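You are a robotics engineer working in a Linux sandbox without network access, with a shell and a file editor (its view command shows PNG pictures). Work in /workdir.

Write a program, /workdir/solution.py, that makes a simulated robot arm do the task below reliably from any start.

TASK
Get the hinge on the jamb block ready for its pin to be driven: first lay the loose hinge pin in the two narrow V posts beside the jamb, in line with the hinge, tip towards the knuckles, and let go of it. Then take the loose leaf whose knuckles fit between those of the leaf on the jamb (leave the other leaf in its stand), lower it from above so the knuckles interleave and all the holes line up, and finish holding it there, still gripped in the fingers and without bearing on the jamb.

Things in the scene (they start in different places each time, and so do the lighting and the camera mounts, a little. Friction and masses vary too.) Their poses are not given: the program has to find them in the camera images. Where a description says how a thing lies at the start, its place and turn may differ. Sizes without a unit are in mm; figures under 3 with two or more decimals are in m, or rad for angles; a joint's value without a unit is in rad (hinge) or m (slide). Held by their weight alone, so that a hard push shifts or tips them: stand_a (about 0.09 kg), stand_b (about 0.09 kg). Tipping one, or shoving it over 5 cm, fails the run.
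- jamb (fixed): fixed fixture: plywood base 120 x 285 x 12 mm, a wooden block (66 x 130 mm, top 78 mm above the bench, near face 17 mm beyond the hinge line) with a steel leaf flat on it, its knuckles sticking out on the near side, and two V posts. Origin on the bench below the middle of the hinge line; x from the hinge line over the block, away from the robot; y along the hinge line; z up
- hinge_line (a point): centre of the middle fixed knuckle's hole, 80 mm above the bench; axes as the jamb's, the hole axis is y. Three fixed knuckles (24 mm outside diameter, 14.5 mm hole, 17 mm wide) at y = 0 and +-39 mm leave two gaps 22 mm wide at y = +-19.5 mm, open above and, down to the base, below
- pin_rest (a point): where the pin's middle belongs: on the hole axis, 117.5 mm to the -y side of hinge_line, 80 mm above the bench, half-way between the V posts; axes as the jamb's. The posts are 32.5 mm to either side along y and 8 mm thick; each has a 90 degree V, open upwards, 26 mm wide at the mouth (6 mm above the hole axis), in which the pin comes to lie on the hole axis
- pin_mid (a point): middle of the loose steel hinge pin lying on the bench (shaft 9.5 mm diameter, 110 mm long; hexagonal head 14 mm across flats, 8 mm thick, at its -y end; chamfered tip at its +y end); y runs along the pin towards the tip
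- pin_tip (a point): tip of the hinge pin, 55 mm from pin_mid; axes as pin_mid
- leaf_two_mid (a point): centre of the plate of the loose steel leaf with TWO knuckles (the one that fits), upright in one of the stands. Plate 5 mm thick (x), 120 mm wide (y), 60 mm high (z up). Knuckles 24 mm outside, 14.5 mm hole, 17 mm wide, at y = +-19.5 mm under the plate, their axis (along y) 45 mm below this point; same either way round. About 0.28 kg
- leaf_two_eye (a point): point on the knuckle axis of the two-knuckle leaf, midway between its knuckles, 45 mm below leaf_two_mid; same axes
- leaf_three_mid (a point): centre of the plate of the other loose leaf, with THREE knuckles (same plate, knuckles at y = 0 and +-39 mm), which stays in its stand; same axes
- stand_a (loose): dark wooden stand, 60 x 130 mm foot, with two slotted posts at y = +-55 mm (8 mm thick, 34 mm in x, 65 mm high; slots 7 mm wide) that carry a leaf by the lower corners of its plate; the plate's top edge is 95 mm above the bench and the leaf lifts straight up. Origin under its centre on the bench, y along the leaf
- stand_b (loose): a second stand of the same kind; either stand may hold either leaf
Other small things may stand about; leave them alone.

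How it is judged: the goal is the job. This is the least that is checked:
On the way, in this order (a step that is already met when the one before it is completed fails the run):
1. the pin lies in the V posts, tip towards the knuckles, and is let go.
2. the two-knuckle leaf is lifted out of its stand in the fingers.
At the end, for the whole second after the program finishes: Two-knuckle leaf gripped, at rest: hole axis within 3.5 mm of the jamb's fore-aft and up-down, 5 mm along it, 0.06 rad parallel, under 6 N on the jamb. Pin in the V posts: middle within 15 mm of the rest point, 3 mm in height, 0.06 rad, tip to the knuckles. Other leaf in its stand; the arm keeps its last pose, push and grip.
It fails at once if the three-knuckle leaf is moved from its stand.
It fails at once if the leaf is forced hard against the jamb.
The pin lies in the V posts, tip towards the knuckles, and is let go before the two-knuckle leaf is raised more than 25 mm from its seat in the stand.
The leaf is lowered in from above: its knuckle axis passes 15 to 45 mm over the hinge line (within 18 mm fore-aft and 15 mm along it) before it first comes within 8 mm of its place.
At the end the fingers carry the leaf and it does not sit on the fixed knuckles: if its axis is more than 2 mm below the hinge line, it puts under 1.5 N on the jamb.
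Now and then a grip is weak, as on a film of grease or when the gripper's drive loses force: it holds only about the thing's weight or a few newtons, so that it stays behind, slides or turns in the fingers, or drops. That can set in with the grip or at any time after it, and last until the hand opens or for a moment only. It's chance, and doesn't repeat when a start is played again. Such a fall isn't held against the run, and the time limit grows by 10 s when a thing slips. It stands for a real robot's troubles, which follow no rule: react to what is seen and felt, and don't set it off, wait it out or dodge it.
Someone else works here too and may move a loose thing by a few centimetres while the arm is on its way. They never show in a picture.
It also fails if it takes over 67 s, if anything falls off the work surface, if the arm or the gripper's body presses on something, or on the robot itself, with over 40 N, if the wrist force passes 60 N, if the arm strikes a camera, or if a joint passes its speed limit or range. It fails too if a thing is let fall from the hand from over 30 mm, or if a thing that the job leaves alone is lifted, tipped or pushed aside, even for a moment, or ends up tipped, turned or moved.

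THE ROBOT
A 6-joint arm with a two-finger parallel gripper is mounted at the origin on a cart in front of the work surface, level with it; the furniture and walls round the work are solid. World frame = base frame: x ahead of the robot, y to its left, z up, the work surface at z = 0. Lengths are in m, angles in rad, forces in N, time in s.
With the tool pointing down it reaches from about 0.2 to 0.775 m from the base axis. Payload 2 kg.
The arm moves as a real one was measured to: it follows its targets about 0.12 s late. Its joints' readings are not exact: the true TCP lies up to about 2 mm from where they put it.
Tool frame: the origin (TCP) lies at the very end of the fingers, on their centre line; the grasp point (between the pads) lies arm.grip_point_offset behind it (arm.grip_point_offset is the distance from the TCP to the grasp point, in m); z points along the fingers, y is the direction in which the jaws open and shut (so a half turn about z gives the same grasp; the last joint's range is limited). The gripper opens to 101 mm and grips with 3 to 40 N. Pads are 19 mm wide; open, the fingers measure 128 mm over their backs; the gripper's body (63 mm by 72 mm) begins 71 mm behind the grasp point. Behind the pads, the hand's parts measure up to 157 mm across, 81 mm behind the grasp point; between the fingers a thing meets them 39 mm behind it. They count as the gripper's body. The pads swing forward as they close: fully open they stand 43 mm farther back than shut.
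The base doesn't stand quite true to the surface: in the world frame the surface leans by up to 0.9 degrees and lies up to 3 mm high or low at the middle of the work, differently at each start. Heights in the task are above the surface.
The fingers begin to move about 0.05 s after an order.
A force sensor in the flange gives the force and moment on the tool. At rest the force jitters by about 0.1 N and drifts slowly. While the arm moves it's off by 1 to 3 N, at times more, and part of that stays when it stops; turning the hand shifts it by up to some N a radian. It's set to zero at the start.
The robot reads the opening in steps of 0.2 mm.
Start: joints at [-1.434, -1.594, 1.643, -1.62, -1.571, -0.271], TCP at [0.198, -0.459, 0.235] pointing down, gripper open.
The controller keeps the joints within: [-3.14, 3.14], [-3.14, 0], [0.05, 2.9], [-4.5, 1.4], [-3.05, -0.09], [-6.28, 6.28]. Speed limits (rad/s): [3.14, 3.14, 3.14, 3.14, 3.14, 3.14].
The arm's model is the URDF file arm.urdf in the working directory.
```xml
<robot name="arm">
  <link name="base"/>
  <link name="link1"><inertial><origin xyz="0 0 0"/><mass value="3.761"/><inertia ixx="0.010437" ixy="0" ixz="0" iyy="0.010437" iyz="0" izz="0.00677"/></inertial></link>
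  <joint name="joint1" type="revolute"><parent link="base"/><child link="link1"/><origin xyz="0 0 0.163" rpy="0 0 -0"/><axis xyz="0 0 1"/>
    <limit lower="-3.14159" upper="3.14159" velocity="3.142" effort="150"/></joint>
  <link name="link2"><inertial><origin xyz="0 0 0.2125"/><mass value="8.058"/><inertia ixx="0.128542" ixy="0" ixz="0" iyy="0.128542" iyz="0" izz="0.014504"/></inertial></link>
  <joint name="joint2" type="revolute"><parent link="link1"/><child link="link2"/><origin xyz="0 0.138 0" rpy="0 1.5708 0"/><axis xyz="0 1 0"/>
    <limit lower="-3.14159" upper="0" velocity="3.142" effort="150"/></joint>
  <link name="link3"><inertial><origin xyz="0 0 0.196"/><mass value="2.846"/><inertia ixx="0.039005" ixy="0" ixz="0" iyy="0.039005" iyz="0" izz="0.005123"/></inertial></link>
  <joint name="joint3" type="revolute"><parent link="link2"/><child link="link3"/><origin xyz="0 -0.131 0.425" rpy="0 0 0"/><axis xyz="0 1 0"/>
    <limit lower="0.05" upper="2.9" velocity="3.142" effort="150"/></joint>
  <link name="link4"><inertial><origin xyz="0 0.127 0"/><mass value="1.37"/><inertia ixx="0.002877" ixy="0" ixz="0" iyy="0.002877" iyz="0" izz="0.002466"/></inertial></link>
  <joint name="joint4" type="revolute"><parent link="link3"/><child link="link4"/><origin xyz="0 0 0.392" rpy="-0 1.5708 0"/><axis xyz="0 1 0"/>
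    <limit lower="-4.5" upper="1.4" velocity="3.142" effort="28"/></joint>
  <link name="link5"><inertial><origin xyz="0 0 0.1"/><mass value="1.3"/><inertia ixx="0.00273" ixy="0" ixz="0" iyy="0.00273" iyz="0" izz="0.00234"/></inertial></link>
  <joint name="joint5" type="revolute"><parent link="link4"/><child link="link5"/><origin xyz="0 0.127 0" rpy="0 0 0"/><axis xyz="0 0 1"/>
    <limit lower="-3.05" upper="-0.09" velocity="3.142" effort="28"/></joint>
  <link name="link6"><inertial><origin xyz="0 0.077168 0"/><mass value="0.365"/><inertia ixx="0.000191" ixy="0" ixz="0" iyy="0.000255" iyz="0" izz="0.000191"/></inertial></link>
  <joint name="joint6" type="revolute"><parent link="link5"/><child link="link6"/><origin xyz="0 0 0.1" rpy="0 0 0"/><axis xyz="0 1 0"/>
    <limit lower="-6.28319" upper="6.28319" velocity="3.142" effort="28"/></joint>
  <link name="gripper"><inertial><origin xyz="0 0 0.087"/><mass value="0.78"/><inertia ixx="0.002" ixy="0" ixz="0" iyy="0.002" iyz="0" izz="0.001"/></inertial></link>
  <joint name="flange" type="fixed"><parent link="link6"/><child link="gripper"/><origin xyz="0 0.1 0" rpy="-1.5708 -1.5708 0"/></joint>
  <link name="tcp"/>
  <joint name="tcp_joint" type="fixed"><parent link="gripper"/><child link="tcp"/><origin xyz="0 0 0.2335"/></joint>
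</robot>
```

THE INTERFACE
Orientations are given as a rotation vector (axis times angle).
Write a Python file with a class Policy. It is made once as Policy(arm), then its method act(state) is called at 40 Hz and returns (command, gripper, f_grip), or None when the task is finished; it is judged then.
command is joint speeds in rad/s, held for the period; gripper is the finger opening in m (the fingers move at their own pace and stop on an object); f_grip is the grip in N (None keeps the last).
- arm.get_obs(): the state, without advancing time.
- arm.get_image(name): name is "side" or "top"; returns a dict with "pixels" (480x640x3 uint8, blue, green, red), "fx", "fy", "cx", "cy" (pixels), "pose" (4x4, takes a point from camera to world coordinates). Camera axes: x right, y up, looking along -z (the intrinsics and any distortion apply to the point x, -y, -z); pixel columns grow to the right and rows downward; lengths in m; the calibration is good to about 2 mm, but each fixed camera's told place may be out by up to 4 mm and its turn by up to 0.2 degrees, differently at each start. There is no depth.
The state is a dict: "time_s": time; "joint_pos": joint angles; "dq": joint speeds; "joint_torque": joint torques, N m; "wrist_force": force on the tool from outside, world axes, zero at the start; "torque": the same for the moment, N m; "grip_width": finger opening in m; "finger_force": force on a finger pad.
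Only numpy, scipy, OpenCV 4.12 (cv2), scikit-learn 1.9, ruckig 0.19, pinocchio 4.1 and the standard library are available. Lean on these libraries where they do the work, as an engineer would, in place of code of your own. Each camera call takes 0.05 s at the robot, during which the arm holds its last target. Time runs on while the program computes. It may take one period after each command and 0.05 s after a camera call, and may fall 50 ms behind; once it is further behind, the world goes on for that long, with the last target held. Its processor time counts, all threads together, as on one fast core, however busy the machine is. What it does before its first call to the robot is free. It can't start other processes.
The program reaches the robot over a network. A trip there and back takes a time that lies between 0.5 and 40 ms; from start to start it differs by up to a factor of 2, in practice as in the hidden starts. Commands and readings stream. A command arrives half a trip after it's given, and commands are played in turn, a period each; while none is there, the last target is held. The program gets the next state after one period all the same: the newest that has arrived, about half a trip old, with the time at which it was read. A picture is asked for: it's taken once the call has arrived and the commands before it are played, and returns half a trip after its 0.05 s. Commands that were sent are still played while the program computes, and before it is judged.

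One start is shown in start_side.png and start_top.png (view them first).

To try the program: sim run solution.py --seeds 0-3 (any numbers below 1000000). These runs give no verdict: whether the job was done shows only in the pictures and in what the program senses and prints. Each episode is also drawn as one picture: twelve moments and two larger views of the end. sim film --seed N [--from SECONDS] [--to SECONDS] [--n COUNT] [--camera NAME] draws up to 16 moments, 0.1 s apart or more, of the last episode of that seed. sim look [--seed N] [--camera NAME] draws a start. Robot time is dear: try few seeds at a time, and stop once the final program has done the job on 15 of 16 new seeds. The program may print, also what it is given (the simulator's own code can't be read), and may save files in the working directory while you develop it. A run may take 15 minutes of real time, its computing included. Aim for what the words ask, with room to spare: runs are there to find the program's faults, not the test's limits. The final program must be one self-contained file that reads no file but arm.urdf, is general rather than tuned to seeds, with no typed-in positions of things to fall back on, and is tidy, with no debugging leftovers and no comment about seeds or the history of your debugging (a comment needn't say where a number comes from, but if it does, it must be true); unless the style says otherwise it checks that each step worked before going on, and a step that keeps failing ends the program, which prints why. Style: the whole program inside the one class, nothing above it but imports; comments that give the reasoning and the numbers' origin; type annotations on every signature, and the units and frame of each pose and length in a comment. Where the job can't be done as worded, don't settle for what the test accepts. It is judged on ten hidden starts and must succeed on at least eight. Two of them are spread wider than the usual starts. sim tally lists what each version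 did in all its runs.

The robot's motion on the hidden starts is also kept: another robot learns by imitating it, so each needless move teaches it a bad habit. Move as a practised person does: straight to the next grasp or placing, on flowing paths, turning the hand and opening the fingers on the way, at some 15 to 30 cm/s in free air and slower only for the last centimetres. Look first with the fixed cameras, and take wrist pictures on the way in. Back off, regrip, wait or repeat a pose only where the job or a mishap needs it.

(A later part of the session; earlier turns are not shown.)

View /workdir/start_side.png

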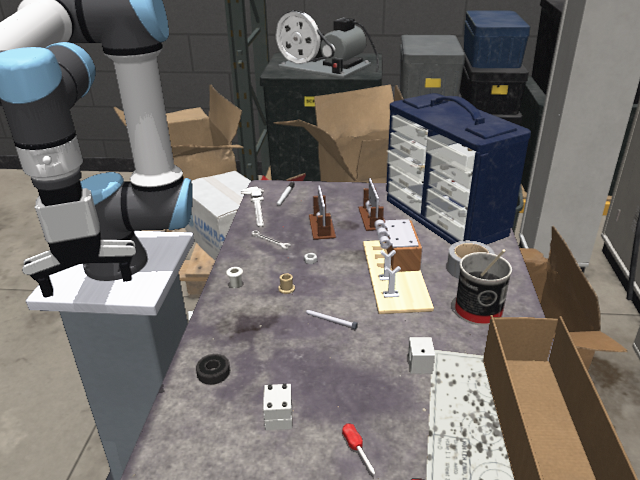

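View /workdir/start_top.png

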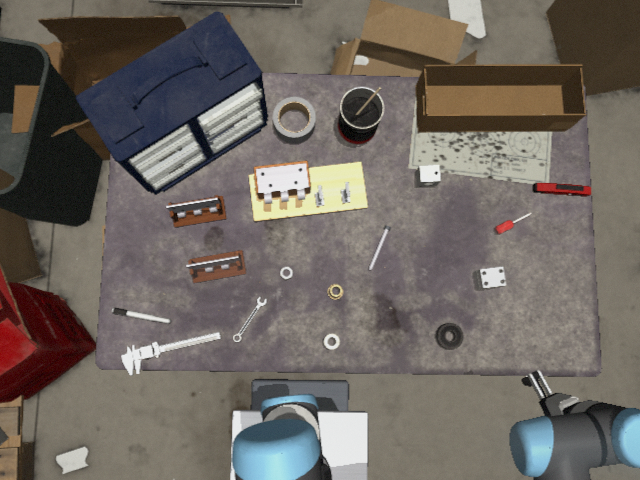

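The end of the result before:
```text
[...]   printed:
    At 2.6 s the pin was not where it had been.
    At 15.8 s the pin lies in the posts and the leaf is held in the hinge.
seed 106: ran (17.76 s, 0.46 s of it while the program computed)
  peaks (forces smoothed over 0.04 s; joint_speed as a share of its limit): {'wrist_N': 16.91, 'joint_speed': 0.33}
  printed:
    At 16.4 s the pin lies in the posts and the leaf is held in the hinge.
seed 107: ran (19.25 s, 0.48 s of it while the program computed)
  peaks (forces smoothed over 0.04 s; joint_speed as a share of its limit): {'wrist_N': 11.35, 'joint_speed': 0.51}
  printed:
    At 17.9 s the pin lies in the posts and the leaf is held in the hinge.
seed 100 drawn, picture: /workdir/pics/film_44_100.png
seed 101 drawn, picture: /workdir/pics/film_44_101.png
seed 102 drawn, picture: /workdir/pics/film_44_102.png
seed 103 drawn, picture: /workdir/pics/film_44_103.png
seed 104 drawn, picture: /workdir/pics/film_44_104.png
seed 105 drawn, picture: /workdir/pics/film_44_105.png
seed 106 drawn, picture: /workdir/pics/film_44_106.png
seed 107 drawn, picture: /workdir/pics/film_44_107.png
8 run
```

```bash
cd /workdir; sim run solution.py --seeds 108-115 | grep -v -e drawn -e printed; python -c "
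import cv2,glob,numpy as np
ims=[]
for s in range(100,116):
    im=cv2.imread(sorted(glob.glob(f'pics/film_*_{s}.png'))[-1])[675:,600:]
    c=cv2.resize(im[130:340,260:430],None,fx=2.8,fy=2.8,interpolation=cv2.INTER_CUBIC); c=cv2.convertScaleAbs(c,alpha=1.4); cv2.putText(c,str(s),(5,25),0,.8,(0,255,255),2); ims.append(c)
for k in (0,1): cv2.imwrite(f'end{k}.png',np.vstack([np.hstack(ims[8*k+i:8*k+i+4]) for i in (0,4)]))
"; sim tally | tail -4
```

View /workdir/end0.png

View /workdir/end1.png

```text
seed 108: ran (19.02 s, 0.47 s of it while the program computed)
  peaks (forces smoothed over 0.04 s; joint_speed as a share of its limit): {'wrist_N': 9.22, 'joint_speed': 0.46}; upsets: ['hinge_pin was moved 27 mm at 2.0 s']
    At 3.0 s the pin was not where it had been.
    At 17.7 s the pin lies in the posts and the leaf is held in the hinge.
seed 109: ran (17.23 s, 0.48 s of it while the program computed)
  peaks (forces smoothed over 0.04 s; joint_speed as a share of its limit): {'wrist_N': 10.47, 'joint_speed': 0.52}
    At 15.9 s the pin lies in the posts and the leaf is held in the hinge.
seed 110: ran (18.1 s, 0.46 s of it while the program computed)
  peaks (forces smoothed over 0.04 s; joint_speed as a share of its limit): {'wrist_N': 13.27, 'joint_speed': 0.69}
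    At 16.8 s the pin lies in the posts and the leaf is held in the hinge.
seed 111: ran (18.07 s, 0.49 s of it while the program computed)
  peaks (forces smoothed over 0.04 s; joint_speed as a share of its limit): {'wrist_N': 11.8, 'joint_speed': 0.69}
    At 16.8 s the pin lies in the posts and the leaf is held in the hinge.
seed 112: ran (17.68 s, 0.49 s of it while the program computed)
  peaks (forces smoothed over 0.04 s; joint_speed as a share of its limit): {'wrist_N': 10.81, 'joint_speed': 0.59}
    At 16.4 s the pin lies in the posts and the leaf is held in the hinge.
seed 113: ran (18.66 s, 0.44 s of it while the program computed)
  peaks (forces smoothed over 0.04 s; joint_speed as a share of its limit): {'wrist_N': 7.79, 'joint_speed': 0.29}
    At 17.4 s the pin lies in the posts and the leaf is held in the hinge.
seed 114: ran (18.12 s, 0.5 s of it while the program computed)
  peaks (forces smoothed over 0.04 s; joint_speed as a share of its limit): {'wrist_N': 11.9, 'joint_speed': 0.37}
    At 16.8 s the pin lies in the posts and the leaf is held in the hinge.
seed 115: ran (18.58 s, 0.52 s of it while the program computed)
  peaks (forces smoothed over 0.04 s; joint_speed as a share of its limit): {'wrist_N': 10.76, 'joint_speed': 0.38}
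    At 17.3 s the pin lies in the posts and the leaf is held in the hinge.
8 run
version 11, fi_14.py: 1 runs, on seeds 14; peak wrist force 16 N, highest fall 58 mm, largest shift of a thing to be left alone 6 mm
version 12, fi_15.py: 1 runs, on seeds 15; peak wrist force 12 N, highest fall 85 mm, largest shift of a thing to be left alone 0 mm
version 13, fi_16.py: 1 runs, on seeds 16; peak wrist force 24 N, highest fall 10 mm, largest shift of a thing to be left alone 1 mm
version 14, solution.py as it stands: 16 runs, on seeds 100-115; peak wrist force 17 N, highest fall 0 mm, largest shift of a thing to be left alone 2 mm
```

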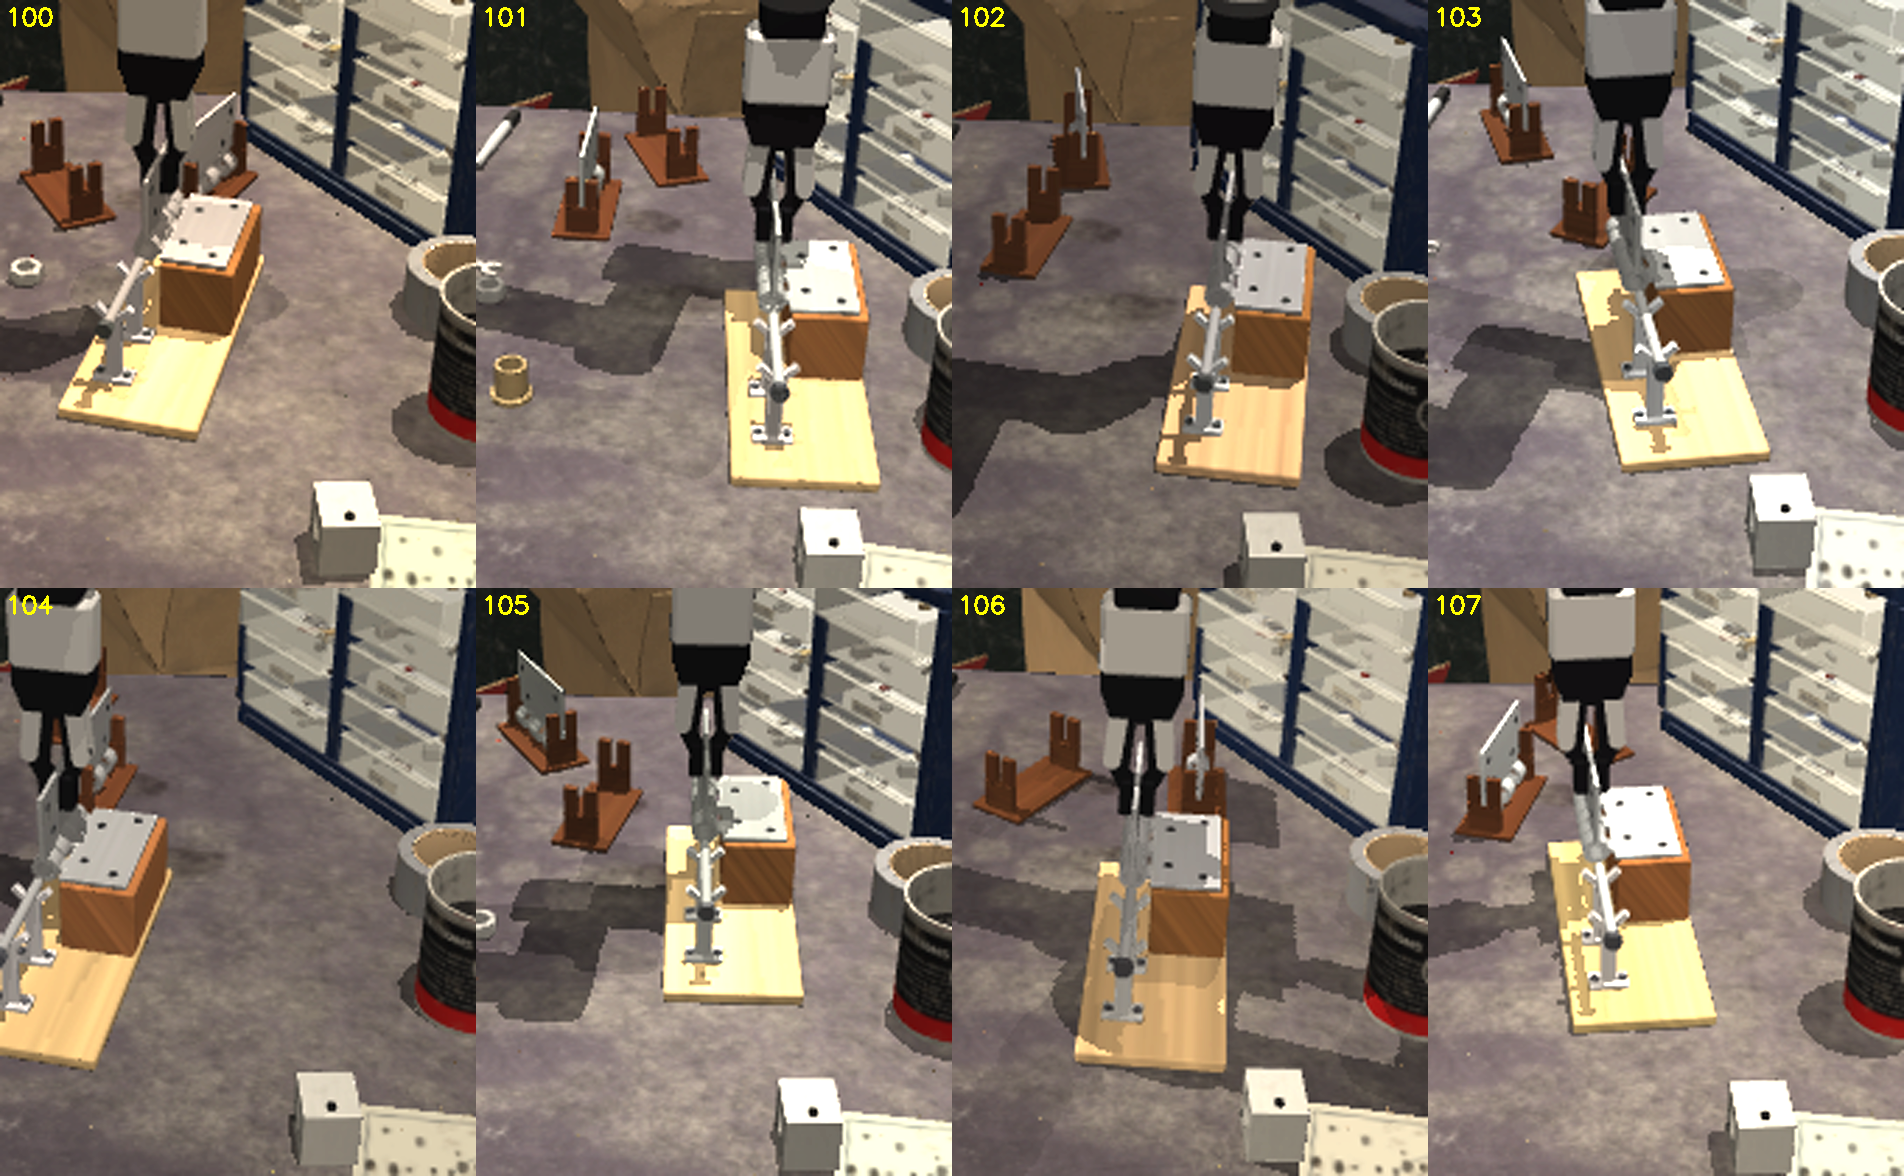

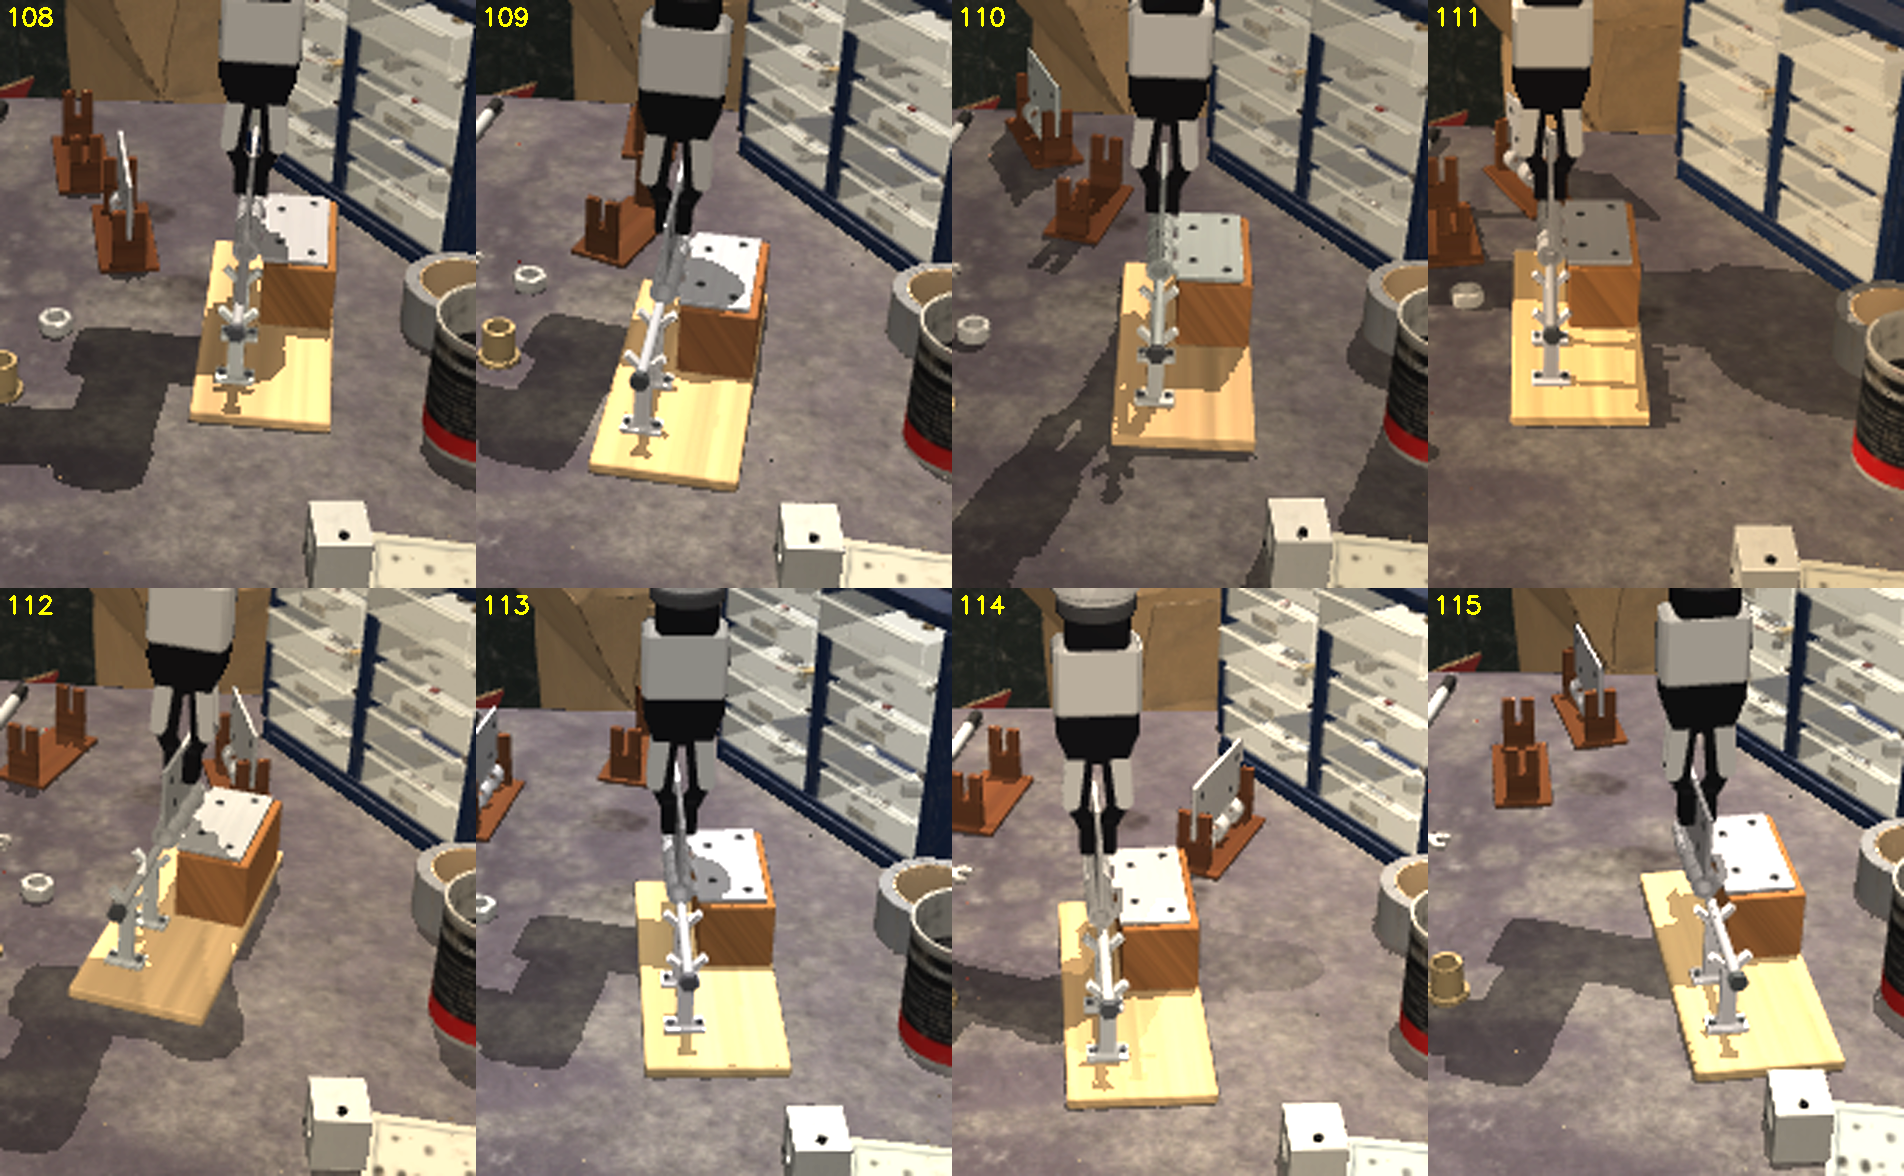

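View /workdir/pics/film_44_104.png

```bash
cd /workdir; sim tally; grep -n -i -e seed -e 'note(' -e dbg -e 'open(' solution.py; wc -l solution.py
```

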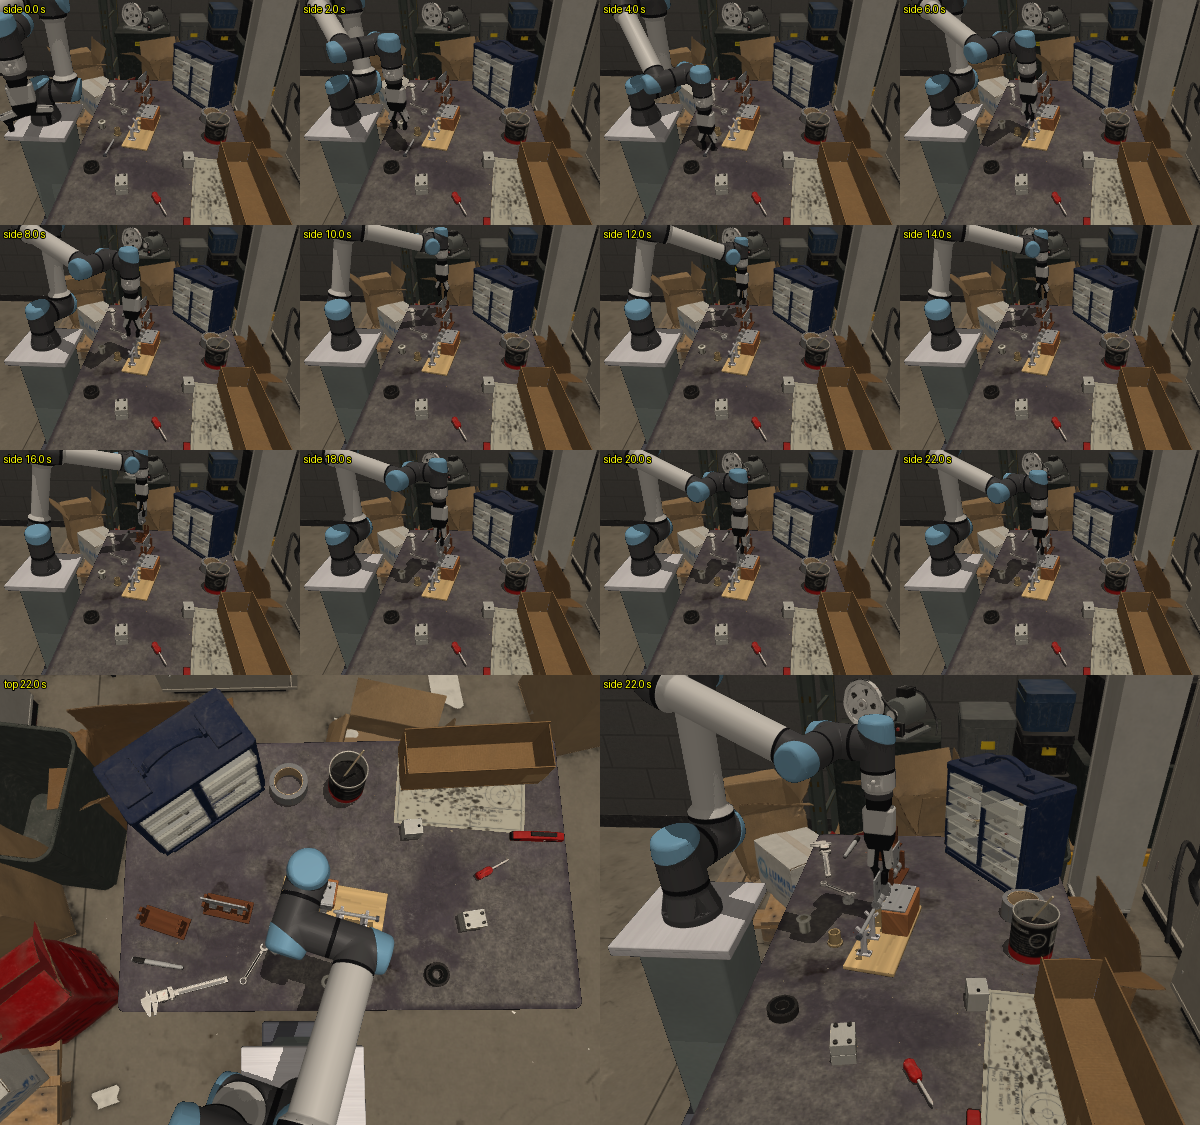

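```text
versions 1-2: 14 runs
version 3, dev.py: 2 runs, on seeds 0-1; peak wrist force 17 N, highest fall 0 mm, largest shift of a thing to be left alone 2 mm
version 4, dev.py: 4 runs, on seeds 0-3; peak wrist force 14 N, highest fall 0 mm, largest shift of a thing to be left alone 0 mm
version 5, dev.py: 8 runs, on seeds 1,4-10; peak wrist force 33 N, highest fall 11 mm, largest shift of a thing to be left alone 173 mm
version 6, fi_8.py: 1 runs, on seeds 8; peak wrist force 18 N, highest fall 74 mm, largest shift of a thing to be left alone 1 mm
version 7, fi_11.py: 1 runs, on seeds 11; peak wrist force 26 N, highest fall 84 mm, largest shift of a thing to be left alone 0 mm
version 8, fi_12.py: 1 runs, on seeds 12; peak wrist force 12 N, highest fall 0 mm, largest shift of a thing to be left alone 0 mm
version 9, fi_11.py: 1 runs, on seeds 11; peak wrist force 25 N, highest fall 11 mm, largest shift of a thing to be left alone 0 mm
version 10, fi_13.py: 1 runs, on seeds 13; peak wrist force 16 N, highest fall 95 mm, largest shift of a thing to be left alone 1 mm
version 11, fi_14.py: 1 runs, on seeds 14; peak wrist force 16 N, highest fall 58 mm, largest shift of a thing to be left alone 6 mm
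version 12, fi_15.py: 1 runs, on seeds 15; peak wrist force 12 N, highest fall 85 mm, largest shift of a thing to be left alone 0 mm
version 13, fi_16.py: 1 runs, on seeds 16; peak wrist force 24 N, highest fall 10 mm, largest shift of a thing to be left alone 1 mm
version 14, solution.py as it stands: 16 runs, on seeds 100-115; peak wrist force 17 N, highest fall 0 mm, largest shift of a thing to be left alone 2 mm
1134 solution.py
```

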